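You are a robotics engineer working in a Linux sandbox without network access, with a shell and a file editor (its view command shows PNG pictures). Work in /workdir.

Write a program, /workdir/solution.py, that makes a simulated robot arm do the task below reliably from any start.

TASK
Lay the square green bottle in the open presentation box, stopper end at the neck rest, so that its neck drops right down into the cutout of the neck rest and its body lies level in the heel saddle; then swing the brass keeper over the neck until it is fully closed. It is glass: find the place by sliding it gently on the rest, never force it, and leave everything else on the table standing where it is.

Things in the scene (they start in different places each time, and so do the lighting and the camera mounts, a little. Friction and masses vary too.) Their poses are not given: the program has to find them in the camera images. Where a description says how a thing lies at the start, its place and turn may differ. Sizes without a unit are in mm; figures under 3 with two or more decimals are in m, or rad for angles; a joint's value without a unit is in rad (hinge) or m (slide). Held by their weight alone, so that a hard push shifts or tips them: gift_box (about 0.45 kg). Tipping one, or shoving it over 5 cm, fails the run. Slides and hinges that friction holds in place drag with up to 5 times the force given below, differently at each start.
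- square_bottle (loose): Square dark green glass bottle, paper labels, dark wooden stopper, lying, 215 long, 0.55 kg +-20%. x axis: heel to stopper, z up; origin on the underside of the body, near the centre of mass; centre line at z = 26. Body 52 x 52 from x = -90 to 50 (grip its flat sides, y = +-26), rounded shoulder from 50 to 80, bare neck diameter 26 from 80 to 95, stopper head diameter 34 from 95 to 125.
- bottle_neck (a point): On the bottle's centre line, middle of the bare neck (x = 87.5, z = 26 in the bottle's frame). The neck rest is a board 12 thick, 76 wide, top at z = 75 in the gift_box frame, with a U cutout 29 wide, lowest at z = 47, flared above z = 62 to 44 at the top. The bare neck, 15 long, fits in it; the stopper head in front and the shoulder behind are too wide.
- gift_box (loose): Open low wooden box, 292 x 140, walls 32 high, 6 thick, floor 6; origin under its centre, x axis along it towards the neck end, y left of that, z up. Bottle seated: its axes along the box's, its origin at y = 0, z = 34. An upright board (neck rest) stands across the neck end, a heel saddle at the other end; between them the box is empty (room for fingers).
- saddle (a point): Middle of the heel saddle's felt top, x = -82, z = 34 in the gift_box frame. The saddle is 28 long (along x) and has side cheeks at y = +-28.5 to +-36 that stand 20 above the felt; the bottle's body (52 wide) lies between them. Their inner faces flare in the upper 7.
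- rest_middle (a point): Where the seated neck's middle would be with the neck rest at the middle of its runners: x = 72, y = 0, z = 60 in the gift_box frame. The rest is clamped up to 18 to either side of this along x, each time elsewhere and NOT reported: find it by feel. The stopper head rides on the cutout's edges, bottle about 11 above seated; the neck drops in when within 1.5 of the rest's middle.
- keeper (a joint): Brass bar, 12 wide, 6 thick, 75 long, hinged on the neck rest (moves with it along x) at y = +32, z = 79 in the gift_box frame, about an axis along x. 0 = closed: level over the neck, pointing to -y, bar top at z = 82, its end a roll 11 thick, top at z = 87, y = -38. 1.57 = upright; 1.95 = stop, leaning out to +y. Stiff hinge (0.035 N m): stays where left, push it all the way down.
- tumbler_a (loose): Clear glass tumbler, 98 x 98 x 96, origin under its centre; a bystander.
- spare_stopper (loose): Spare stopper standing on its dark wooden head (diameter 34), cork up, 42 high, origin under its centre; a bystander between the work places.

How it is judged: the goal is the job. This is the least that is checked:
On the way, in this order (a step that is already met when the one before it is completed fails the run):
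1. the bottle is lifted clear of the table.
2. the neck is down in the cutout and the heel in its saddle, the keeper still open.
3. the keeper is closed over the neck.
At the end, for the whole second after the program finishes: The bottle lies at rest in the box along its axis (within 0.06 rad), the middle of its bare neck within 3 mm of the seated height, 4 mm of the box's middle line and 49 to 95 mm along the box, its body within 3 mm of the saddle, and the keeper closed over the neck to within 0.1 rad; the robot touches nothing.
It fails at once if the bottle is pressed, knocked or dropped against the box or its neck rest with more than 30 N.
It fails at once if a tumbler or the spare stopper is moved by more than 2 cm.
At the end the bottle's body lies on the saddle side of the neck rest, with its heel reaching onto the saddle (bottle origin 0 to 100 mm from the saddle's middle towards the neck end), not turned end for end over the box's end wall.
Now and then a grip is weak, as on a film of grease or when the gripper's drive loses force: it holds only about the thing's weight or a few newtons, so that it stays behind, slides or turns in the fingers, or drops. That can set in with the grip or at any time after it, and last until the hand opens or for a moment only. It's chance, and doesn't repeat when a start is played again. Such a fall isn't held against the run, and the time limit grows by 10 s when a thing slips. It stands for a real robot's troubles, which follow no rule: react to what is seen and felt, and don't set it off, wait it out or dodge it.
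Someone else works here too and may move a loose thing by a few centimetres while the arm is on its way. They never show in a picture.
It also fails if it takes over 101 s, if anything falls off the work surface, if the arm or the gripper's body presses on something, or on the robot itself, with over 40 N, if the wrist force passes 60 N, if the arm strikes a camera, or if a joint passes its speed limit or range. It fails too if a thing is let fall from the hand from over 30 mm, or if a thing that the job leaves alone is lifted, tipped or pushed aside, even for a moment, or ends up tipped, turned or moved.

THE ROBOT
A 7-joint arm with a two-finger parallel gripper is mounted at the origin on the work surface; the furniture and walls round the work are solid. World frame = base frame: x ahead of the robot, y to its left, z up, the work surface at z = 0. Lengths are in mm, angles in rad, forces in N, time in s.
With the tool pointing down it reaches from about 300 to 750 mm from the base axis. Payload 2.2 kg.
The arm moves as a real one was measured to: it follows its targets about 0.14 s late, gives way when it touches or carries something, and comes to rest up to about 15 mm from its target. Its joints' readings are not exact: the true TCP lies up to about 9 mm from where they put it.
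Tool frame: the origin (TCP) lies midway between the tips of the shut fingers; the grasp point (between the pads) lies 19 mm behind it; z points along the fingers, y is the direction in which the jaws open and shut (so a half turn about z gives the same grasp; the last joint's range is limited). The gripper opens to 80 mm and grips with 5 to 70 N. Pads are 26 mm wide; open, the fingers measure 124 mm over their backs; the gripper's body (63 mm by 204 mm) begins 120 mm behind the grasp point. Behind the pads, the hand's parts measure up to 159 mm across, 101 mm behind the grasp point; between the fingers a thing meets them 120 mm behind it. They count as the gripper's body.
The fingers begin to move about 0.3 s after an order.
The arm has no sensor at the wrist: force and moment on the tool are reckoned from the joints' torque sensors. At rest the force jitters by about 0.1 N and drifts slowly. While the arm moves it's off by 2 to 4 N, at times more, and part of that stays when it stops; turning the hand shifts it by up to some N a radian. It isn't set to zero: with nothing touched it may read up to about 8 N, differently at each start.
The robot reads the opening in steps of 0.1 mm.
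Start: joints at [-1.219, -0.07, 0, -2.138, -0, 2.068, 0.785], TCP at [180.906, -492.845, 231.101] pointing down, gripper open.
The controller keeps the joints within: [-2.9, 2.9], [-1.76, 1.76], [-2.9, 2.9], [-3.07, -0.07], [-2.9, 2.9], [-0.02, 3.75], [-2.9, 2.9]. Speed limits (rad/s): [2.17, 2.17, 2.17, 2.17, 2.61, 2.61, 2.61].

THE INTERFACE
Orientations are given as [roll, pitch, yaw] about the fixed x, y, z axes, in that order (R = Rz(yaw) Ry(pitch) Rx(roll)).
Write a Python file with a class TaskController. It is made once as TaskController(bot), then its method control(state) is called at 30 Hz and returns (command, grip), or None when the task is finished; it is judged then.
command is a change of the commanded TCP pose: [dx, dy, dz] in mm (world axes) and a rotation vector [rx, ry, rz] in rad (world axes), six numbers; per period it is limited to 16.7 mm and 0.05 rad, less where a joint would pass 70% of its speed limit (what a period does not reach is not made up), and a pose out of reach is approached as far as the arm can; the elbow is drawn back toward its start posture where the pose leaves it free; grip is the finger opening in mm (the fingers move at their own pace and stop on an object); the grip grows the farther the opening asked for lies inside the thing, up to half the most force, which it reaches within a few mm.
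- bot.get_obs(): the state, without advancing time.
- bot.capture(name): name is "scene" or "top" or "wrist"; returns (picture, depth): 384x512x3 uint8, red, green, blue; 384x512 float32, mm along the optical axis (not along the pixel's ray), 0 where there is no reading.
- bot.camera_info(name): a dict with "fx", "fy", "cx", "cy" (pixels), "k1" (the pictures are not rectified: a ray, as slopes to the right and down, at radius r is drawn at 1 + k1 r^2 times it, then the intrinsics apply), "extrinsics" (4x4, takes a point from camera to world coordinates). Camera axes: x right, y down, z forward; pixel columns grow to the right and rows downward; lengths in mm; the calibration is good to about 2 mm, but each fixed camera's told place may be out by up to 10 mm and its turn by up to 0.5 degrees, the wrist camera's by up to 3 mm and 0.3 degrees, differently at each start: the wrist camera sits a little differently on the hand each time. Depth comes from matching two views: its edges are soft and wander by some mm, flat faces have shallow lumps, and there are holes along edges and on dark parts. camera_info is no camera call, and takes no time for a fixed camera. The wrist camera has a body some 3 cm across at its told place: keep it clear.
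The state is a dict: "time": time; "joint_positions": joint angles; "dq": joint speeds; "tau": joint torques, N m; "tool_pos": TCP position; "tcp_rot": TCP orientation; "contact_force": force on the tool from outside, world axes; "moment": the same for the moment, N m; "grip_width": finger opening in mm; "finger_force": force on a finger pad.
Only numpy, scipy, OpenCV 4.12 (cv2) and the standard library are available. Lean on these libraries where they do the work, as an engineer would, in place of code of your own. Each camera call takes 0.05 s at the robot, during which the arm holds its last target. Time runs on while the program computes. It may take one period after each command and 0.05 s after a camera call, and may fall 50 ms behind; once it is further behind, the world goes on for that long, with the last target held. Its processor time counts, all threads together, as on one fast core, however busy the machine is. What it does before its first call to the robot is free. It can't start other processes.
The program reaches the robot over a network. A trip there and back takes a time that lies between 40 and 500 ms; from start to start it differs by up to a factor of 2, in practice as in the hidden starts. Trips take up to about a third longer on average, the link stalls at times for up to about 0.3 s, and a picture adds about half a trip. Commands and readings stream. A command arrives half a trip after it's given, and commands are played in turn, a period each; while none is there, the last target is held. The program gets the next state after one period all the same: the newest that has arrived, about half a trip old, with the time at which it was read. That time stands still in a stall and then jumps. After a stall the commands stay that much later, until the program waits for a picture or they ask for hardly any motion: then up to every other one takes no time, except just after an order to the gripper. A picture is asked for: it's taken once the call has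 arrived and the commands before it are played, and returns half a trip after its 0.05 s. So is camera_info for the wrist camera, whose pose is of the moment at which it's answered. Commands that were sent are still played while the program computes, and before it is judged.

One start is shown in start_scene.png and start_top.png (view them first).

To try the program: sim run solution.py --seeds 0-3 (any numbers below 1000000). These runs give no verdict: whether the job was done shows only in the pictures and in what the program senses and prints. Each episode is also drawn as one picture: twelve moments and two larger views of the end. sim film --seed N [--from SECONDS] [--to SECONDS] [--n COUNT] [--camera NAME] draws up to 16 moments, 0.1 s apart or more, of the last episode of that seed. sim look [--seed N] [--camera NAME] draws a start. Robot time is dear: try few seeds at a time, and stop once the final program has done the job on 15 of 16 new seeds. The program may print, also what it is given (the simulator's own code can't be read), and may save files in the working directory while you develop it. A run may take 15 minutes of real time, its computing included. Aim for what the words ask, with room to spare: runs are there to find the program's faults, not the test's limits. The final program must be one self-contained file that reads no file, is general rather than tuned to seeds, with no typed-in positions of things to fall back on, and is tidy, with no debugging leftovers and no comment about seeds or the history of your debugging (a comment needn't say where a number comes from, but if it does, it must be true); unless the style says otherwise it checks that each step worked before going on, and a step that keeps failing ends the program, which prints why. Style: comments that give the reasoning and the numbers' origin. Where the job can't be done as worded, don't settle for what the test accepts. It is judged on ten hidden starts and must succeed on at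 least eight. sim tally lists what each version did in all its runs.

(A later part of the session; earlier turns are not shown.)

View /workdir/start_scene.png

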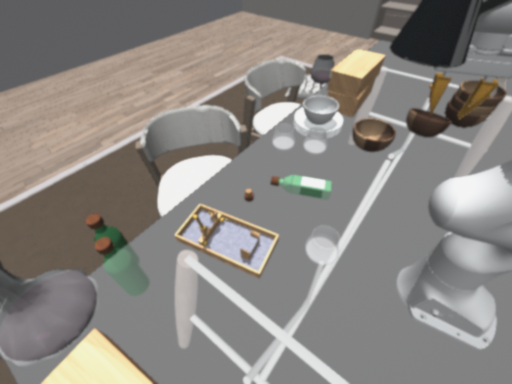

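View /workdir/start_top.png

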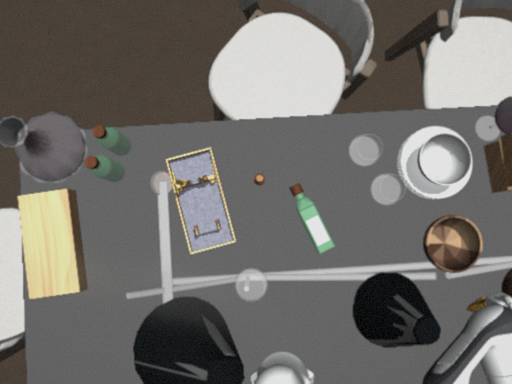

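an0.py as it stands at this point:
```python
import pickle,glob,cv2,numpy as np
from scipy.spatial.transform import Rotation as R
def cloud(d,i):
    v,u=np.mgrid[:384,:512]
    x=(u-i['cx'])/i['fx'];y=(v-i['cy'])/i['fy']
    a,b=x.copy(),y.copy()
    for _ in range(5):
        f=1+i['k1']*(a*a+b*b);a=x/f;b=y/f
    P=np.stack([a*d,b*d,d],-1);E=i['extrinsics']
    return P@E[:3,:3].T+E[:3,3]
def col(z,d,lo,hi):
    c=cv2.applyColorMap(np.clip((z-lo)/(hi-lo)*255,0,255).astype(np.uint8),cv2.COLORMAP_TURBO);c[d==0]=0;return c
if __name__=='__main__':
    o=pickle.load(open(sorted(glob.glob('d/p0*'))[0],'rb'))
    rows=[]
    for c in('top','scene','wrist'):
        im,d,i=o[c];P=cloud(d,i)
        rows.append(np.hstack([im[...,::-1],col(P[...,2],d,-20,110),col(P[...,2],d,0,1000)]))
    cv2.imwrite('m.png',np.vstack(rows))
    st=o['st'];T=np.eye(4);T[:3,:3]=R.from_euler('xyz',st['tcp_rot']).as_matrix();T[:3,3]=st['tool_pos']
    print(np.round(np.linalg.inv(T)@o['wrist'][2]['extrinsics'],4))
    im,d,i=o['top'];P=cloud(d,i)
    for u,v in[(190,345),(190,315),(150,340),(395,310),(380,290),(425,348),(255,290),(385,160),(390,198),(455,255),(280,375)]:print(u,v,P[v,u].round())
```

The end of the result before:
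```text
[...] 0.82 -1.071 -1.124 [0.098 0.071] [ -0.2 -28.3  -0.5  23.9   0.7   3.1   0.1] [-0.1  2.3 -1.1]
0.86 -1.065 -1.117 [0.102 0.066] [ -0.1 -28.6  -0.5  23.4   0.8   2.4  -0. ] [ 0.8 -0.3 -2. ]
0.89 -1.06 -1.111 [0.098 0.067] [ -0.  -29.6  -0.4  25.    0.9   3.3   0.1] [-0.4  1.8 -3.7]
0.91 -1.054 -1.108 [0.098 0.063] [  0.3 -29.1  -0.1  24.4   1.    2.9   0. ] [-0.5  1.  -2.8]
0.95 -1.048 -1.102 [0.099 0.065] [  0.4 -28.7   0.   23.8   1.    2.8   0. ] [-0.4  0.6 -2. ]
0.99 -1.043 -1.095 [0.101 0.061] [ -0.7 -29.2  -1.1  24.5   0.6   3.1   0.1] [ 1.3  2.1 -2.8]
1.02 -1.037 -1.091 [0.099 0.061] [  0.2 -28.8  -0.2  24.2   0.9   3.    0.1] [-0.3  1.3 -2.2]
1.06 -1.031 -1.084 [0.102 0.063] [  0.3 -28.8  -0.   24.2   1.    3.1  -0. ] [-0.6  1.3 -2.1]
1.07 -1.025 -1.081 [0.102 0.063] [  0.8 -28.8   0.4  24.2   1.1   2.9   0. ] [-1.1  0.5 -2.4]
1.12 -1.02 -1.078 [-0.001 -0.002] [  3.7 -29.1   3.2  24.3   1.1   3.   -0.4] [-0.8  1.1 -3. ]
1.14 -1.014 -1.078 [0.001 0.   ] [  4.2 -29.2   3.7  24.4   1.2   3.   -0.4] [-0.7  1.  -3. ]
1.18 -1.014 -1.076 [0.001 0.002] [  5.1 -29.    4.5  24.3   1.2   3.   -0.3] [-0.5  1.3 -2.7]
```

```bash
cd /workdir; cat > arm.py <<'E'
import numpy as np
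from scipy.spatial.transform import Rotation as R
DH=[(0,333,0),(0,0,-np.pi/2),(0,316,np.pi/2),(82.5,0,np.pi/2),(-82.5,384,-np.pi/2),(0,0,np.pi/2),(88,0,np.pi/2)]
Q0=np.array([-1.219,-0.07,0,-2.138,0,2.068,0.785])
LO=np.array([-2.9,-1.76,-2.9,-3.07,-2.9,-.02,-2.9]);HI=np.array([2.9,1.76,2.9,-.07,2.9,3.75,2.9])
TL=107+210.
def fk(q):
    T=np.eye(4);o=[]
    for (a,d,al),t in zip(DH,q):
        c,s,ca,sa=np.cos(t),np.sin(t),np.cos(al),np.sin(al)
        T=T@np.array([[c,-s,0,a],[s*ca,c*ca,-sa,-d*sa],[s*sa,c*sa,ca,d*ca],[0,0,0,1]]);o.append(T)
    E=np.eye(4);E[:3,:3]=R.from_euler('z',-np.pi/4).as_matrix();E[2,3]=TL
    return o+[T@E]
def jac(F):
    p=F[-1][:3,3]
    return np.array([np.r_[np.cross(T[:3,2],p-T[:3,3])/1000,T[:3,2]] for T in F[:7]]).T
def ik(q,p,Rm,k=0.05,it=3):
    for _ in range(it):
        F=fk(q);J=jac(F);e=np.r_[(p-F[-1][:3,3])/1000,R.from_matrix(Rm@F[-1][:3,:3].T).as_rotvec()]
        Ji=np.linalg.pinv(J);q=np.clip(q+Ji@e+k*(np.eye(7)-Ji@J)@(Q0-q),LO,HI)
    return q
CAP=[(2,(0,0,-220),(0,0,-70),62),(2,(0,0,-70),(82,55,0),58),(3,(0,0,-55),(0,0,55),58),(3,(0,0,55),(-82,90,0),58),(4,(0,0,-290),(0,0,-215),58),(4,(0,30,-215),(0,85,-130),36),(4,(0,85,-130),(0,90,0),36),(4,(0,70,0),(0,80,0),52),
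(5,(0,0,-10),(0,0,10),50),(5,(88,35,0),(88,-100,0),48),(7,(0,-80,-170),(0,80,-170),35),(7,(79,-17,-184),(40,0,-190),25)]
def spheres(q):
    F=fk(q);P=[];r=[];ids=[]
    for n,(l,a,b,rad) in enumerate(CAP):
        s=np.linspace(a,b,6);P.append(s@F[l][:3,:3].T+F[l][:3,3]);r+=[rad]*6;ids+=[n]*6
    return np.vstack(P),np.array(r),ids
def lampd(P,c=(270,-190),z0=485,z1=675,r0=78,r1=20):
    rho=np.hypot(P[:,0]-c[0],P[:,1]-c[1]);X=np.c_[rho,P[:,2]];V=np.array([(0,z0),(r0,z0),(r1,z1),(0,z1)],float)
    d=[]
    for a,b in zip(V[:-1],V[1:]):
        t=np.clip((X-a)@(b-a)/((b-a)@(b-a)),0,1);d.append(np.linalg.norm(X-a-t[:,None]*(b-a),axis=1))
    ins=(P[:,2]>z0)&(P[:,2]<z1)&(rho<r0+(r1-r0)*(P[:,2]-z0)/(z1-z0))
    return np.where(ins,-1,1)*np.min(d,0)
def clear(q):
    P,r,ids=spheres(q);d=lampd(P)-r;i=d.argmin()
    d2=(lampd(P,(275,175),690,880)-r).min()
    return round(d[i]),ids[i],round(d2)
def rot(yaw,tilt=0,az=0):
    return (R.from_rotvec(-tilt*np.array([-np.sin(az),np.cos(az),0]))*R.from_euler('xyz',[np.pi,0,yaw])).as_matrix()
E
cat > an2.py <<'E'
from an0 import *
from arm import *
from scipy.optimize import least_squares
np.set_printoptions(suppress=True,linewidth=200,precision=3)
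l,_=pickle.load(open('d/p1.pkl','rb'))
st=l[-1][0];q=st['joint_positions'];print(fk(q)[-1][:3,3],st['tool_pos'],clear(q),q)
for k in (0,0.003,0.01,0.03,.1):
    q=Q0.copy()
    for a in np.arange(-1.219,-1.078,0.0057): q=ik(q,np.array([525*np.cos(a),525*np.sin(a),231]),rot(a),k,1)
    print(k,q)
for f in sorted(glob.glob('d/p0*')):
    o=pickle.load(open(f,'rb'))
    for c in('top','scene'):
        im,d,i=o[c];P=cloud(d,i)[(d>0)&(im.max(-1)<50)]
        P=P[(np.hypot(P[:,0]-270,P[:,1]+190)<100)&(P[:,2]>470)&(P[:,2]<670)]
        r=least_squares(lambda x:np.hypot(P[:,0]-x[0],P[:,1]-x[1])-x[2]+x[3]*(P[:,2]-490),[270,-190,75,.3],loss='cauchy',f_scale=2)
        print(c,r.x,np.percentile(P[:,2],[.5,2,5]))
E
python3 an2.py
```

```text
[ 247.815 -462.8    226.456] [ 247.833 -462.79   231.156] (-11, 5, 149) [-1.141 -0.071  0.063 -2.138  0.     2.068  0.783]
0 [-1.152 -0.074  0.068 -2.13   0.006  2.056  0.781]
0.003 [-1.152 -0.074  0.068 -2.13   0.006  2.056  0.781]
0.01 [-1.152 -0.074  0.068 -2.13   0.006  2.056  0.781]
0.03 [-1.152 -0.074  0.068 -2.13   0.006  2.056  0.781]
0.1 [-1.152 -0.074  0.068 -2.13   0.006  2.056  0.781]
top [ 276.774 -191.217   81.39     0.35 ] [479.649 498.102 512.452]
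scene [ 266.063 -197.337   78.266    0.365] [497.14  499.141 501.641]
top [ 264.239 -187.489   85.736    0.379] [477.563 494.675 510.362]
scene [ 276.983 -198.303   76.156    0.37 ] [486.477 489.225 492.122]
```

```bash
cd /workdir; sed -i 's/TL=107+210./TL=312.3/; s/c=(270,-190),z0=485,z1=675,r0=78,r1=20/c=(271,-194),z0=488,z1=678,r0=81,r1=18/' arm.py; cat > an3.py <<'E'
from arm import *
np.set_printoptions(suppress=True,linewidth=200,precision=2)
def path(q,way,k):
    worst=(999,)
    for a,b in zip(way[:-1],way[1:]):
        for w in np.linspace(a,b,30):
            r,az,z,tilt,dy=w
            q=ik(q,np.array([r*np.cos(az),r*np.sin(az),z]),rot(az+dy,tilt,az),k,2)
            worst=min(worst,clear(q)+(tuple(w.round(2).tolist()),))
    return q,worst
for r,z,t in[(300,150,0),(330,170,.2),(380,170,.4),(400,200,.5),(420,170,.5),(450,200,.7),(480,170,.7),(450,250,.7),(500,200,.9)]:
  for k in(0.003,0.05):
    q,w=path(Q0,[(525,-1.219,231,0,0),(r,-1.219,z,t,0),(r,0,z,t,0)],k)
    q2,w2=path(q,[(r,0,z,t,0),(520,0,200,0,0)],k)
    print(r,z,t,k,w,q,w2[:2],q2)
print('work')
for k in (0.003,.05):
 q0,w=path(Q0,[(525,-1.219,231,0,0),(420,-1.219,170,.5,0),(420,0,170,.5,0),(520,0,200,0,0)],k)
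 for x,y in[(450,-130),(520,-140),(600,-140),(450,-60),(550,-60),(450,0)]:
  for dy in(-2,0,3):
    o=[]
    q=q0;prev=(520,0,200,0,0)
    for z in(200,150,100,60,7):
        nw=(np.hypot(x,y),np.arctan2(y,x),z,0,dy);q,w=path(q,[prev,nw],k);prev=nw;o.append(clear(q)[:2])
    print(k,x,y,dy,o,q)
E
python3 an3.py
```

```text
300 150 0 0.003 (-57, 9, 140, (300.0, -0.46, 150.0, 0.0, 0.0)) [-0.34 -0.76  0.37 -2.92  0.31  2.17  0.55] (68, 9) [-0.52 -0.06  0.51 -2.2   0.04  2.15  0.76]
300 150 0 0.05 (-57, 9, 141, (300.0, -0.46, 150.0, 0.0, 0.0)) [-0.32 -0.75  0.36 -2.92  0.3   2.18  0.56] (68, 9) [-0.59 -0.06  0.58 -2.2   0.04  2.15  0.75]
330 170 0.2 0.003 (-49, 9, 161, (330.0, -0.59, 170.0, 0.2, 0.0)) [-0.24 -0.87  0.29 -3.    0.31  2.33  0.56] (65, 9) [-0.45 -0.06  0.44 -2.2   0.03  2.15  0.76]
330 170 0.2 0.05 (-49, 9, 161, (330.0, -0.59, 170.0, 0.2, 0.0)) [-0.24 -0.87  0.29 -3.    0.31  2.33  0.56] (65, 9) [-0.58 -0.06  0.57 -2.2   0.04  2.15  0.75]
380 170 0.4 0.003 (-40, 9, 180, (380.0, -0.59, 170.0, 0.4, 0.0)) [-0.12 -0.79  0.19 -3.07  0.26  2.68  0.62] (65, 9) [-0.32 -0.06  0.32 -2.2   0.02  2.15  0.77]
380 170 0.4 0.05 (-40, 9, 179, (380.0, -0.59, 170.0, 0.4, 0.0)) [-0.13 -0.79  0.21 -3.07  0.29  2.67  0.6 ] (65, 9) [-0.56 -0.06  0.56 -2.2   0.04  2.15  0.76]
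400 200 0.5 0.003 (-41, 9, 179, (400.0, -0.59, 200.0, 0.5, 0.0)) [-0.09 -0.84  0.16 -3.07  0.24  2.73  0.63] (64, 8) [-0.29 -0.06  0.29 -2.2   0.02  2.15  0.77]
400 200 0.5 0.05 (-41, 9, 178, (400.0, -0.59, 200.0, 0.5, 0.0)) [-0.1  -0.84  0.17 -3.07  0.27  2.73  0.61] (65, 9) [-0.56 -0.06  0.55 -2.2   0.04  2.15  0.76]
420 170 0.5 0.003 (-35, 9, 183, (420.0, -0.55, 170.0, 0.5, 0.0)) [-0.06 -0.64  0.11 -3.06  0.2   2.92  0.66] (65, 9) [-0.24 -0.06  0.23 -2.2   0.02  2.15  0.77]
420 170 0.5 0.05 (-35, 9, 182, (420.0, -0.55, 170.0, 0.5, 0.0)) [-0.07 -0.64  0.13 -3.06  0.23  2.91  0.64] (65, 9) [-0.55 -0.06  0.55 -2.2   0.04  2.15  0.76]
450 200 0.7 0.003 (-27, 9, 195, (450.0, -0.59, 200.0, 0.7, 0.0)) [-0.   -0.62 -0.   -3.07 -0.02  3.19  0.8 ] (58, 8) [-0.06 -0.05  0.06 -2.2   0.    2.15  0.78]
450 200 0.7 0.05 (-27, 9, 195, (450.0, -0.59, 200.0, 0.7, 0.0)) [-0.   -0.62 -0.   -3.07 -0.02  3.19  0.8 ] (65, 9) [-0.52 -0.06  0.51 -2.2   0.04  2.15  0.76]
480 170 0.7 0.003 (-17, 6, 130, (500.17, -1.22, 197.34, 0.39, 0.0)) [-0.12 -0.36  0.03 -3.03 -0.29  3.38  1.  ] (57, 8) [ 0.16 -0.05 -0.16 -2.2  -0.01  2.15  0.79]
480 170 0.7 0.05 (-17, 6, 130, (500.17, -1.22, 197.34, 0.39, 0.0)) [-0.12 -0.36  0.03 -3.03 -0.3   3.38  1.01] (69, 9) [-0.5  -0.06  0.49 -2.2   0.03  2.15  0.76]
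450 250 0.7 0.003 (-38, 9, 183, (450.0, -0.63, 250.0, 0.7, 0.0)) [-0.03 -0.79  0.07 -3.05  0.15  2.96  0.69] (60, 8) [-0.19 -0.06  0.19 -2.2   0.01  2.15  0.78]
450 250 0.7 0.05 (-38, 9, 182, (450.0, -0.63, 250.0, 0.7, 0.0)) [-0.04 -0.79  0.08 -3.05  0.17  2.96  0.67] (65, 9) [-0.54 -0.06  0.53 -2.2   0.04  2.15  0.76]
500 200 0.9 0.003 (-17, 6, 130, (513.79, -1.22, 217.1, 0.4, 0.0)) [-0.53 -0.3   0.42 -3.06 -0.31  3.72  1.07] (41, 8) [ 0.47 -0.06 -0.47 -2.2  -0.03  2.15  0.81]
500 200 0.9 0.05 (-17, 6, 130, (513.79, -1.22, 217.1, 0.4, 0.0)) [-0.5  -0.3   0.4  -3.06 -0.3   3.72  1.06] (60, 8) [-0.44 -0.06  0.43 -2.2   0.03  2.15  0.76]
work
0.003 450 -130 -2 [(-1, 8), (0, 8), (22, 4), (-2, 4), (-36, 4)] [-0.64  0.19  0.34 -2.51 -0.15  2.68  2.89]
0.003 450 -130 0 [(-3, 8), (-1, 8), (21, 4), (-1, 4), (-33, 4)] [-0.59  0.19  0.29 -2.51 -0.12  2.69  0.87]
0.003 450 -130 3 [(-5, 8), (-2, 8), (20, 4), (1, 4), (-29, 4)] [-0.5   0.19  0.21 -2.51 -0.09  2.69 -2.15]
0.003 520 -140 -2 [(27, 4), (11, 4), (-7, 4), (-20, 4), (-33, 4)] [-0.47  0.34  0.2  -2.26 -0.13  2.59  2.87]
0.003 520 -140 0 [(27, 4), (11, 4), (-7, 4), (-22, 4), (-39, 4)] [-0.54  0.34  0.27 -2.26 -0.17  2.59  0.91]
0.003 520 -140 3 [(27, 4), (11, 4), (-7, 4), (-25, 4), (-48, 4)] [-0.65  0.36  0.37 -2.26 -0.24  2.58 -2.04]
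0.003 600 -140 -2 [(24, 4), (15, 4), (1, 3), (-12, 3), (-29, 3)] [-0.33  0.51  0.1  -1.97 -0.08  2.47  2.84]
0.003 600 -140 0 [(21, 4), (10, 4), (-8, 3), (-26, 3), (-48, 3)] [-0.47  0.52  0.25 -1.96 -0.2   2.46  0.92]
0.003 600 -140 3 [(15, 4), (0, 4), (-24, 3), (-49, 3), (-82, 3)] [-0.7   0.57  0.49 -1.95 -0.4   2.43 -1.96]
0.003 450 -60 -2 [(42, 8), (42, 8), (64, 4), (39, 4), (2, 4)] [-0.6   0.17  0.44 -2.55 -0.17  2.7   2.9 ]
0.003 450 -60 0 [(39, 8), (40, 8), (61, 4), (39, 4), (6, 4)] [-0.51  0.16  0.36 -2.55 -0.14  2.7   0.88]
0.003 450 -60 3 [(36, 8), (37, 8), (56, 4), (40, 4), (12, 4)] [-0.38  0.16  0.24 -2.55 -0.09  2.71 -2.15]
0.003 550 -60 -2 [(62, 4), (48, 4), (34, 4), (24, 4), (6, 3)] [-0.35  0.37  0.23 -2.21 -0.16  2.57  2.89]
0.003 550 -60 0 [(62, 4), (48, 4), (33, 4), (20, 4), (-4, 3)] [-0.44  0.38  0.32 -2.21 -0.22  2.56  0.94]
0.003 550 -60 3 [(62, 4), (48, 4), (31, 4), (14, 4), (-22, 3)] [-0.58  0.41  0.46 -2.2  -0.32  2.55 -1.99]
0.003 450 0 -2 [(85, 8), (85, 8), (96, 4), (71, 4), (34, 4)] [-0.53  0.17  0.5  -2.56 -0.19  2.7   2.9 ]
0.003 450 0 0 [(82, 8), (82, 8), (92, 4), (71, 4), (39, 4)] [-0.45  0.16  0.42 -2.57 -0.15  2.71  0.9 ]
0.003 450 0 3 [(78, 8), (78, 8), (86, 4), (71, 4), (46, 4)] [-0.3   0.15  0.29 -2.57 -0.1   2.71 -2.14]
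0.05 450 -130 -2 [(5, 8), (4, 8), (25, 4), (-3, 4), (-30, 4)] [-0.52  0.19  0.22 -2.51 -0.09  2.69  2.85]
0.05 450 -130 0 [(2, 8), (1, 8), (23, 4), (-3, 4), (-40, 4)] [-0.72  0.2   0.41 -2.5  -0.18  2.68  0.92]
0.05 450 -130 3 [(-2, 8), (-1, 8), (22, 4), (-4, 4), (-71, 4)] [-1.14  0.28  0.8  -2.49 -0.42  2.65 -1.91]
0.05 520 -140 -2 [(27, 4), (8, 4), (-10, 4), (-19, 4), (-23, 4)] [-0.35  0.33  0.09 -2.26 -0.06  2.6   2.82]
0.05 520 -140 0 [(27, 4), (7, 4), (-14, 4), (-30, 4), (-47, 4)] [-0.64  0.36  0.36 -2.26 -0.24  2.58  0.95]
0.05 520 -140 3 [(27, 4), (6, 4), (-26, 4), (-70, 4), (-105, 4)] [-1.15  0.52  0.87 -2.23 -0.66  2.47 -1.76]
0.05 600 -140 -2 [(14, 4), (9, 4), (-1, 3), (-9, 3), (-17, 3)] [-0.24  0.51  0.01 -1.97 -0.    2.47  2.79]
0.05 600 -140 0 [(6, 4), (-4, 4), (-21, 3), (-37, 3), (-56, 3)] [-0.54  0.53  0.32 -1.96 -0.25  2.46  0.95]
0.05 600 -140 3 [(-12, 4), (-43, 4), (-73, 3), (-100, 3), (-94, 3)] [-0.94  0.68  0.76 -1.93 -0.65  2.35 -1.8 ]
0.05 450 -60 -2 [(51, 8), (50, 8), (67, 8), (38, 4), (8, 4)] [-0.48  0.16  0.33 -2.55 -0.12  2.7   2.87]
0.05 450 -60 0 [(45, 8), (43, 8), (65, 8), (38, 4), (-1, 4)] [-0.65  0.17  0.49 -2.55 -0.19  2.7   0.92]
0.05 450 -60 3 [(39, 8), (39, 8), (61, 4), (39, 4), (-27, 4)] [-1.02  0.24  0.83 -2.54 -0.39  2.67 -1.93]
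0.05 550 -60 -2 [(59, 4), (44, 4), (32, 4), (26, 4), (18, 3)] [-0.23  0.37  0.12 -2.21 -0.08  2.57  2.84]
0.05 550 -60 0 [(58, 4), (41, 4), (24, 4), (11, 4), (-14, 3)] [-0.52  0.4   0.4  -2.2  -0.28  2.55  0.98]
0.05 550 -60 3 [(58, 4), (35, 4), (-3, 4), (-50, 4), (-90, 3)] [-1.    0.58  0.88 -2.17 -0.7   2.43 -1.74]
0.05 450 0 -2 [(96, 8), (95, 8), (104, 8), (71, 4), (41, 4)] [-0.41  0.16  0.39 -2.57 -0.14  2.71  2.89]
0.05 450 0 0 [(88, 8), (86, 8), (97, 4), (71, 4), (32, 4)] [-0.58  0.17  0.55 -2.56 -0.21  2.7   0.94]
0.05 450 0 3 [(81, 8), (81, 8), (91, 4), (71, 4), (3, 4)] [-0.96  0.24  0.89 -2.55 -0.43  2.67 -1.91]
```

```bash
cd /workdir; cat > an3.py <<'E'
from arm import *
np.set_printoptions(suppress=True,linewidth=200,precision=2)
def path(q,way,k):
    worst=(999,)
    for a,b in zip(way[:-1],way[1:]):
        for w in np.linspace(a,b,30):
            r,az,z,tilt,dy=w
            q=ik(q,np.array([r*np.cos(az),r*np.sin(az),z]),rot(az+dy,tilt,az),k,2)
            worst=min(worst,clear(q)+(tuple(w.round(2).tolist()),))
    return q,worst
if __name__=='__main__':
 for r,z,t in[(300,50,0),(340,70,.2),(380,70,.4),(400,100,.5),(420,100,.6),(440,100,.7),(450,120,.7),(470,120,.8),(480,140,.9),(500,150,1.),(520,170,1.1),(460,100,.8)]:
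  for k in(0.02,):
    q,w=path(Q0,[(r,-1.3,231,0,0),(r,-1.3,z,t,0)],k)
    q,w=path(q,[(r,-1.3,z,t,0),(r,-.63,z,t,0)],k)
    print(r,z,t,k,w[:2],q,fk(q)[4][:3,3])
    q,w=path(q,[(r,-.63,z,t,0),(r,0,z,t,0)],k);print('   ',w[:2])
E
python3 an3.py; for s in $(seq 6 29); do sim look --seed $s --camera top; done | awk '{print $2}' > l.txt; python3 -c "
import cv2,numpy as np
im=[cv2.imread(f.strip())[90:330,120:420] for f in open('l.txt')]
cv2.imwrite('m.png',np.vstack([np.hstack(im[i:i+6]) for i in range(0,24,6)]))"
```

View /workdir/m.png

```text
300 50 0 0.02 (40, 6) [-0.77 -0.41  0.18 -3.03  0.14  2.62  0.69] [ 176.58 -118.35  362.3 ]
    (43, 9)
340 70 0.2 0.02 (21, 9) [-0.69 -0.47  0.11 -3.07  0.13  2.82  0.7 ] [ 165.53 -110.7   365.29]
    (21, 9)
380 70 0.4 0.02 (26, 9) [-0.64 -0.36 -0.01 -3.07 -0.05  3.19  0.82] [ 160.9  -121.31  342.56]
    (26, 9)
400 100 0.5 0.02 (5, 9) [-0.65 -0.43 -0.02 -3.07 -0.09  3.24  0.84] [ 158.12 -122.93  357.17]
    (5, 9)
420 100 0.6 0.02 (29, 9) [-0.84 -0.29  0.13 -3.07 -0.24  3.48  0.96] [ 152.18 -132.37  328.81]
    (30, 9)
440 100 0.7 0.02 (37, 4) [-0.95 -0.12  0.3  -3.07 -0.08  3.73  0.85] [ 156.23 -121.54  294.06]
    (37, 4)
450 120 0.7 0.02 (43, 9) [-0.92 -0.21  0.24 -3.07 -0.16  3.62  0.92] [ 154.69 -127.92  312.9 ]
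    (43, 9)
470 120 0.8 0.02 (23, 4) [-0.95 -0.04  0.31 -3.07 -0.02  3.75  0.8 ] [ 156.06 -115.67  278.57]
    (23, 4)
480 140 0.9 0.02 (19, 4) [-0.94 -0.01  0.31 -3.07 -0.    3.75  0.79] [ 155.82 -113.91  274.33]
    (19, 4)
500 150 1.0 0.02 (9, 4) [-0.93  0.06  0.31 -3.07  0.03  3.75  0.76] [ 153.97 -108.64  260.97]
    (9, 4)
520 170 1.1 0.02 (6, 4) [-0.91  0.08  0.31 -3.07  0.07  3.75  0.72] [ 154.88 -105.    257.61]
    (6, 4)
460 100 0.8 0.02 (10, 4) [-0.93  0.06  0.31 -3.07  0.02  3.75  0.76] [ 153.74 -109.33  261.51]
    (10, 4)
```

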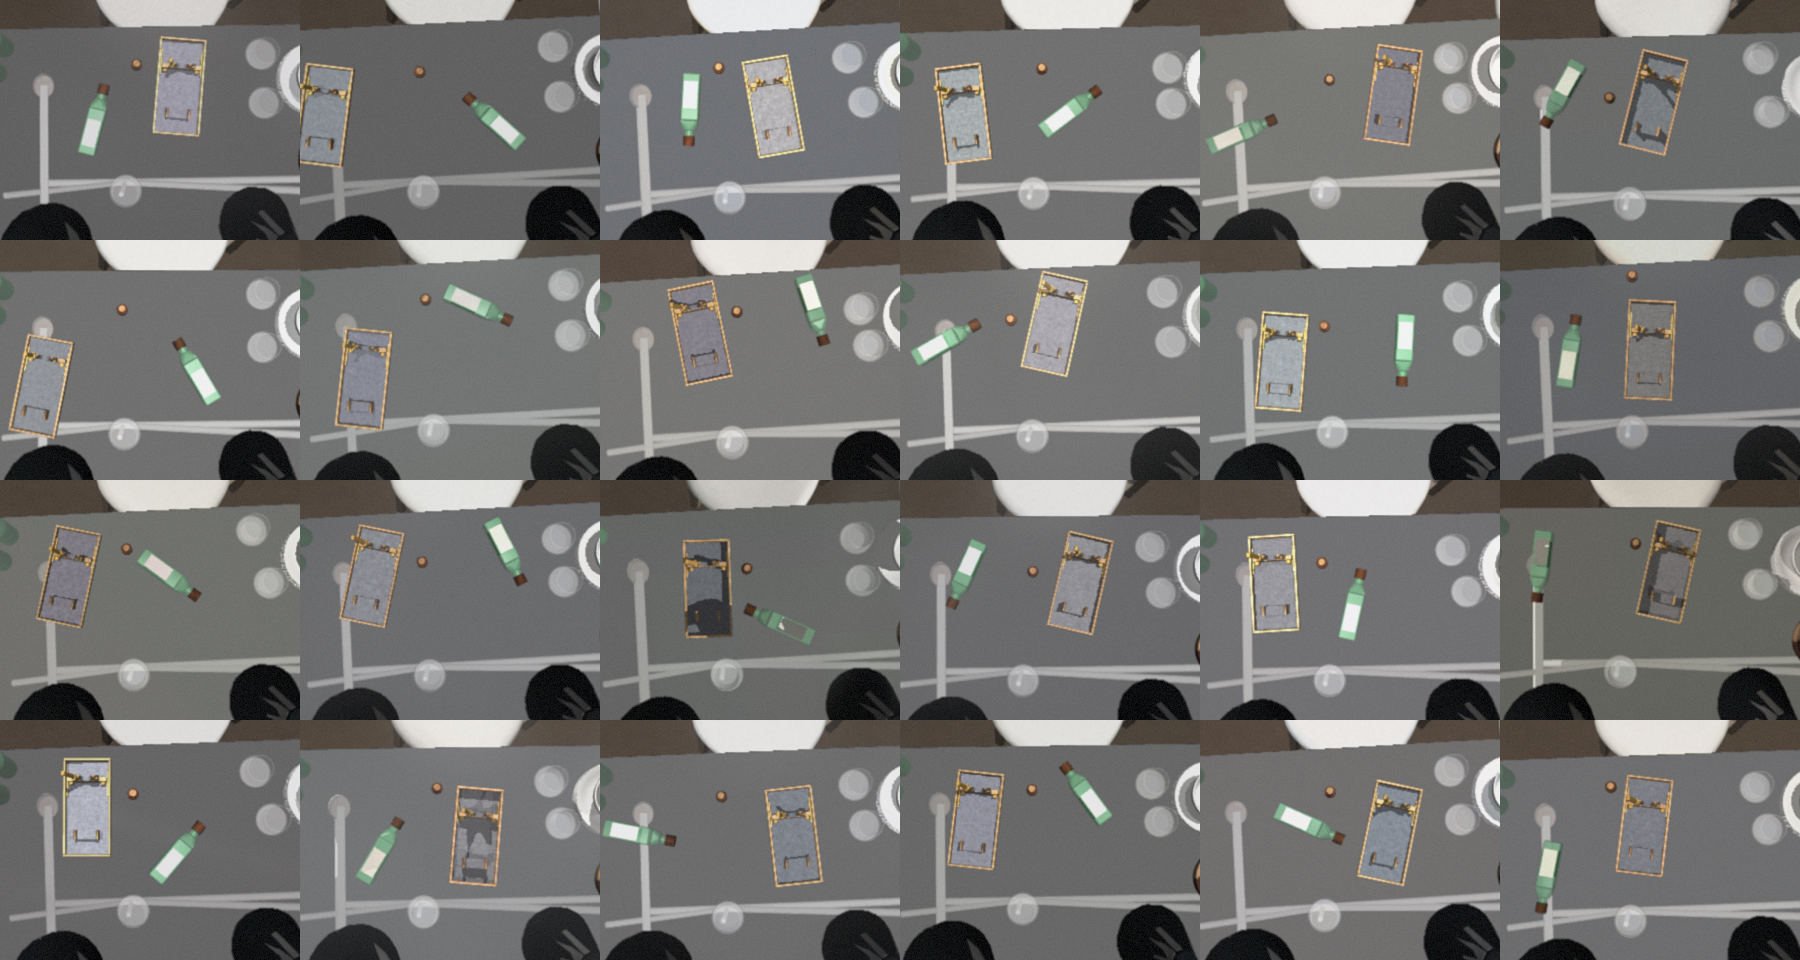

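```bash
cd /workdir; cat > an4.py <<'E'
from arm import *
import itertools
np.set_printoptions(suppress=True,linewidth=200,precision=2)
def pose(w):
    r,az,z,tilt,roll,dy=w
    return np.array([r*np.cos(az),r*np.sin(az),z]),(R.from_euler('z',az)*R.from_rotvec([roll,-tilt,0])*R.from_euler('xyz',[np.pi,0,dy])).as_matrix()
def path(q,way,k,n=16):
    worst=(999,);q4=0;qs=[]
    for a,b in zip(way[:-1],way[1:]):
        for w in np.linspace(a,b,n):
            q=ik(q,*pose(w),k,2);qs.append(q)
            worst=min(worst,clear(q)+(round(w[1],2),));q4=min(q4,q[3])
    return q,worst,round(q4,2)
if __name__=='__main__':
  res=[]
  for r,z,t,ro in itertools.product((320,350,380,410,440),(70,110),(-.2,0,.2,.4),(-.9,-.6,0,.6,.9)):
    a0=-1.45
    q,w,q4=path(Q0,[(r,a0,z,t,ro,0)]*2,0.03)
    q,w,q4=path(q,[(r,a0,z,t,ro,0),(r,.1,z,t,ro,0)],0.03)
    if q4>-3.02:res.append((w,q4,r,z,t,ro,q))
  res.sort(key=lambda x:-x[0][0])
  for x in res[:25]:print(x)
E
python3 an4.py
```

```text
((62, 4, 97, np.float64(-1.24)), np.float64(-2.97), 320, 70, 0.2, -0.6, array([-0.31, -0.47,  0.97, -2.97, -0.43,  2.54,  1.64]))
((56, 8, 86, np.float64(-1.14)), np.float64(-2.96), 380, 110, 0.4, -0.6, array([-0.39, -0.58,  0.98, -2.96, -0.55,  2.68,  1.71]))
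((47, 4, 91, np.float64(-1.14)), np.float64(-2.87), 410, 110, 0.4, -0.6, array([-0.51, -0.47,  1.01, -2.87, -0.73,  2.66,  1.81]))
((44, 8, 115, np.float64(-1.14)), np.float64(-2.97), 320, 110, 0.2, -0.6, array([-0.19, -0.63,  0.88, -2.97, -0.24,  2.43,  1.44]))
((43, 5, 377, np.float64(-0.0)), np.float64(-2.67), 440, 70, 0.4, 0.9, array([ 1.23, -1.  , -1.86, -2.66, -0.05,  2.65,  0.11]))
((41, 8, 101, np.float64(-1.24)), np.float64(-2.89), 350, 110, 0.2, -0.6, array([-0.31, -0.53,  0.91, -2.89, -0.35,  2.46,  1.48]))
((40, 6, 109, np.float64(-1.35)), np.float64(-2.81), 380, 110, 0.2, -0.6, array([-0.41, -0.42,  0.94, -2.81, -0.48,  2.45,  1.55]))
((38, 4, 103, np.float64(-1.14)), np.float64(-2.88), 350, 70, 0.2, -0.6, array([-0.43, -0.36,  0.99, -2.88, -0.6 ,  2.53,  1.72]))
((35, 5, 365, np.float64(0.1)), np.float64(-2.74), 410, 70, 0.4, 0.9, array([ 1.13, -0.94, -1.82, -2.74,  0.02,  2.63,  0.03]))
((34, 4, 85, np.float64(-1.14)), np.float64(-2.92), 380, 70, 0.4, -0.6, array([-0.59, -0.42,  1.12, -2.92, -0.9 ,  2.71,  2.03]))
((33, 4, 102, np.float64(-1.45)), np.float64(-2.91), 320, 110, 0.4, -0.9, array([-0.25, -0.43,  1.16, -2.91, -0.71,  2.24,  2.08]))
((27, 4, 110, np.float64(-1.14)), np.float64(-2.81), 320, 70, 0, -0.6, array([-0.39, -0.29,  0.95, -2.81, -0.44,  2.33,  1.54]))
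((24, 6, 131, np.float64(-1.04)), np.float64(-2.97), 380, 70, 0.2, 0, array([-0.17, -0.33,  0.35, -2.96,  0.33,  2.84,  0.56]))
((24, 5, 358, np.float64(0.1)), np.float64(-2.81), 380, 70, 0.4, 0.9, array([ 1.03, -0.86, -1.78, -2.81,  0.14,  2.6 , -0.1 ]))
((23, 6, 113, np.float64(-1.45)), np.float64(-2.8), 320, 110, 0, -0.6, array([-0.32, -0.46,  0.9 , -2.8 , -0.26,  2.25,  1.36]))
((23, 4, 101, np.float64(-1.04)), np.float64(-2.76), 440, 110, 0.4, -0.6, array([-0.58, -0.32,  1.01, -2.76, -0.91,  2.6 ,  1.91]))
((22, 6, 131, np.float64(-1.04)), np.float64(-2.96), 320, 70, 0, 0, array([-0.26, -0.44,  0.44, -2.95,  0.32,  2.53,  0.56]))
((22, 5, 134, np.float64(-0.93)), np.float64(-2.96), 440, 70, 0.4, 0, array([ 0.1 , -0.16,  0.  , -2.96,  0.01,  3.2 ,  0.78]))
((19, 5, 116, np.float64(-1.24)), np.float64(-2.71), 410, 110, 0.2, -0.6, array([-0.48, -0.29,  0.94, -2.71, -0.63,  2.42,  1.63]))
((14, 4, 106, np.float64(-1.35)), np.float64(-2.83), 350, 110, 0.4, -0.9, array([-0.35, -0.29,  1.16, -2.83, -0.88,  2.19,  2.16]))
((13, 4, 109, np.float64(-1.35)), np.float64(-2.78), 320, 110, 0.2, -0.9, array([-0.31, -0.28,  1.11, -2.78, -0.68,  2.1 ,  1.93]))
((13, 4, 108, np.float64(-1.04)), np.float64(-2.78), 380, 70, 0.2, -0.6, array([-0.5 , -0.23,  0.98, -2.78, -0.77,  2.47,  1.81]))
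((11, 4, 101, np.float64(-1.04)), np.float64(-2.81), 410, 70, 0.4, -0.6, array([-0.63, -0.24,  1.08, -2.81, -1.12,  2.59,  2.15]))
((10, 9, 138, np.float64(-0.83)), np.float64(-2.96), 440, 110, 0.4, 0, array([-0.01, -0.32,  0.18, -2.95,  0.26,  3.03,  0.6 ]))
((7, 5, 118, np.float64(-1.35)), np.float64(-2.72), 350, 110, 0, -0.6, array([-0.4 , -0.34,  0.92, -2.72, -0.37,  2.24,  1.42]))
```

```bash
cd /workdir; cat > an5.py <<'E'
from an4 import *
S=(525,-1.219,231,0,0,0)
for k in (0.003,0.03,0.2):
  for way in ([S,(470,-1.45,200,0,0,0),(390,-1.55,120,.4,-.6,0),(390,-.5,120,.4,-.6,0),(400,-0.1,125,.4,-.4,0),(500,0.15,200,.3,0,0)],
   [S,(390,-1.6,120,.4,-.6,0),(390,-.3,120,.4,-.6,0),(500,0.15,200,.3,0,0)],
   [S,(390,-1.5,120,.4,-.6,0),(390,-.5,120,.4,-.6,0),(480,0.1,180,.3,0,0)],
   [S,(380,-1.6,110,.35,-.6,0),(380,-.4,110,.35,-.6,0),(480,0.1,180,.3,0,0)]):
    q=Q0
    for a,b in zip(way[:-1],way[1:]):
        q,w,q4=path(q,[a,b],k,25);print(k,w[:3],float(w[3]),q4,q)
    print()
E
python3 an5.py
```

```text
0.003 (31, 5, 157) -1.22 -2.37 [-1.34 -0.2  -0.11 -2.37 -0.03  2.17  0.81]
0.003 (26, 6, 119) -1.5 -2.89 [-1.59 -0.38  0.43 -2.89 -0.97  2.46  1.97]
0.003 (48, 8, 86) -1.2 -2.91 [-0.87 -0.49  0.79 -2.91 -0.75  2.59  1.82]
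0.003 (87, 8, 83) -0.5 -2.98 [-0.44 -0.54  0.61 -2.98 -0.52  2.78  1.5 ]
0.003 (102, 8, 96) 0.07 -2.98 [ 0.03 -0.32  0.12 -2.6   0.07  2.58  0.74]

0.003 (-4, 6, 129) -1.38 -2.88 [-1.54 -0.36  0.34 -2.88 -1.01  2.43  1.99]
0.003 (47, 8, 93) -1.22 -2.92 [-0.68 -0.49  0.81 -2.92 -0.74  2.59  1.81]
0.003 (95, 8, 94) -0.0 -2.92 [ 0.01 -0.33  0.14 -2.6   0.08  2.58  0.72]

0.003 (-16, 6, 127) -1.34 -2.88 [-1.49 -0.37  0.39 -2.88 -0.99  2.44  1.98]
0.003 (47, 8, 92) -1.21 -2.91 [-0.84 -0.47  0.76 -2.91 -0.78  2.57  1.84]
0.003 (70, 8, 106) -0.25 -2.91 [-0.   -0.35  0.11 -2.68  0.07  2.63  0.73]

0.003 (-4, 6, 130) -1.38 -2.88 [-1.51 -0.33  0.31 -2.88 -0.97  2.41  1.96]
0.003 (51, 8, 95) -1.2 -2.91 [-0.74 -0.45  0.77 -2.91 -0.73  2.55  1.8 ]
0.003 (82, 8, 104) -0.09 -2.91 [-0.01 -0.35  0.12 -2.68  0.08  2.63  0.73]

0.03 (31, 5, 157) -1.22 -2.37 [-1.34 -0.2  -0.11 -2.37 -0.03  2.17  0.81]
0.03 (26, 6, 119) -1.5 -2.89 [-1.57 -0.37  0.42 -2.89 -0.98  2.45  1.97]
0.03 (47, 8, 91) -1.2 -2.92 [-0.87 -0.49  0.8  -2.92 -0.74  2.59  1.81]
0.03 (88, 8, 83) -0.5 -3.0 [-0.52 -0.58  0.74 -3.   -0.34  2.81  1.38]
0.03 (113, 8, 82) 0.09 -3.0 [-0.22 -0.34  0.38 -2.6   0.23  2.56  0.62]

0.03 (-4, 6, 129) -1.38 -2.88 [-1.55 -0.36  0.34 -2.88 -1.01  2.43  1.99]
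0.03 (46, 8, 96) -1.17 -2.92 [-0.71 -0.51  0.85 -2.92 -0.69  2.61  1.78]
0.03 (101, 8, 93) -0.04 -2.92 [-0.19 -0.34  0.35 -2.6   0.21  2.57  0.64]

0.03 (-17, 6, 127) -1.34 -2.88 [-1.5  -0.37  0.4  -2.88 -0.99  2.45  1.98]
0.03 (47, 8, 93) -1.21 -2.91 [-0.86 -0.48  0.79 -2.91 -0.75  2.59  1.82]
0.03 (75, 8, 101) -0.25 -2.92 [-0.18 -0.36  0.3  -2.68  0.2   2.62  0.64]

0.03 (-4, 6, 130) -1.38 -2.88 [-1.52 -0.33  0.32 -2.88 -0.97  2.41  1.96]
0.03 (51, 8, 97) -1.2 -2.91 [-0.77 -0.46  0.81 -2.91 -0.7   2.56  1.78]
0.03 (88, 8, 99) -0.11 -2.91 [-0.19 -0.36  0.3  -2.68  0.21  2.62  0.64]

0.2 (31, 5, 157) -1.22 -2.37 [-1.34 -0.2  -0.11 -2.37 -0.03  2.17  0.81]
0.2 (25, 6, 118) -1.5 -2.88 [-1.49 -0.36  0.33 -2.88 -1.01  2.43  1.99]
0.2 (46, 8, 99) -1.2 -2.93 [-0.99 -0.57  0.95 -2.93 -0.57  2.65  1.69]
0.2 (98, 8, 83) -0.5 -3.0 [-0.58 -0.62  0.84 -3.   -0.16  2.83  1.26]
0.2 (119, 8, 78) 0.09 -3.0 [-0.34 -0.36  0.5  -2.59  0.31  2.55  0.56]

0.2 (-5, 6, 128) -1.38 -2.88 [-1.49 -0.35  0.29 -2.88 -1.03  2.41  2.  ]
0.2 (46, 8, 100) -1.22 -2.94 [-0.84 -0.62  1.03 -2.94 -0.44  2.68  1.61]
0.2 (110, 8, 85) -0.0 -2.95 [-0.33 -0.36  0.5  -2.59  0.3   2.55  0.57]

0.2 (-17, 6, 126) -1.34 -2.88 [-1.46 -0.36  0.35 -2.88 -1.    2.43  1.99]
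0.2 (46, 8, 99) -1.21 -2.93 [-0.99 -0.57  0.96 -2.93 -0.56  2.66  1.69]
0.2 (86, 8, 95) -0.23 -2.94 [-0.32 -0.38  0.45 -2.68  0.31  2.61  0.56]

0.2 (-5, 6, 129) -1.38 -2.87 [-1.47 -0.33  0.27 -2.87 -0.98  2.4   1.97]
0.2 (50, 8, 101) -1.2 -2.93 [-0.89 -0.54  0.97 -2.93 -0.53  2.62  1.66]
0.2 (97, 8, 91) -0.05 -2.93 [-0.32 -0.38  0.45 -2.68  0.31  2.61  0.56]
```

```bash
cd /workdir; cat > an6.py <<'E'
from an0 import *
o=pickle.load(open(sorted(glob.glob('d/p0*'))[0],'rb'))
H=np.full((300,450),-50.)
for c in('top','scene','wrist'):
    im,d,i=o[c];P=cloud(d,i)[d>0];P=P[(P[:,2]<220)&(P[:,2]>-20)]
    r=((850-P[:,0])/4).astype(int);cc=((700-P[:,1])/4).astype(int);m=(r>=0)&(r<300)&(cc>=0)&(cc<450)
    np.maximum.at(H,(r[m],cc[m]),P[m,2])
im=cv2.resize(col(H,H+50,-20,200),None,fx=3,fy=3,interpolation=0)
for r in(300,400,500,600):cv2.circle(im,(525,637),int(r*.75),(255,255,255))
cv2.imwrite('m.png',im)
E
python3 an6.py
```

View /workdir/m.png

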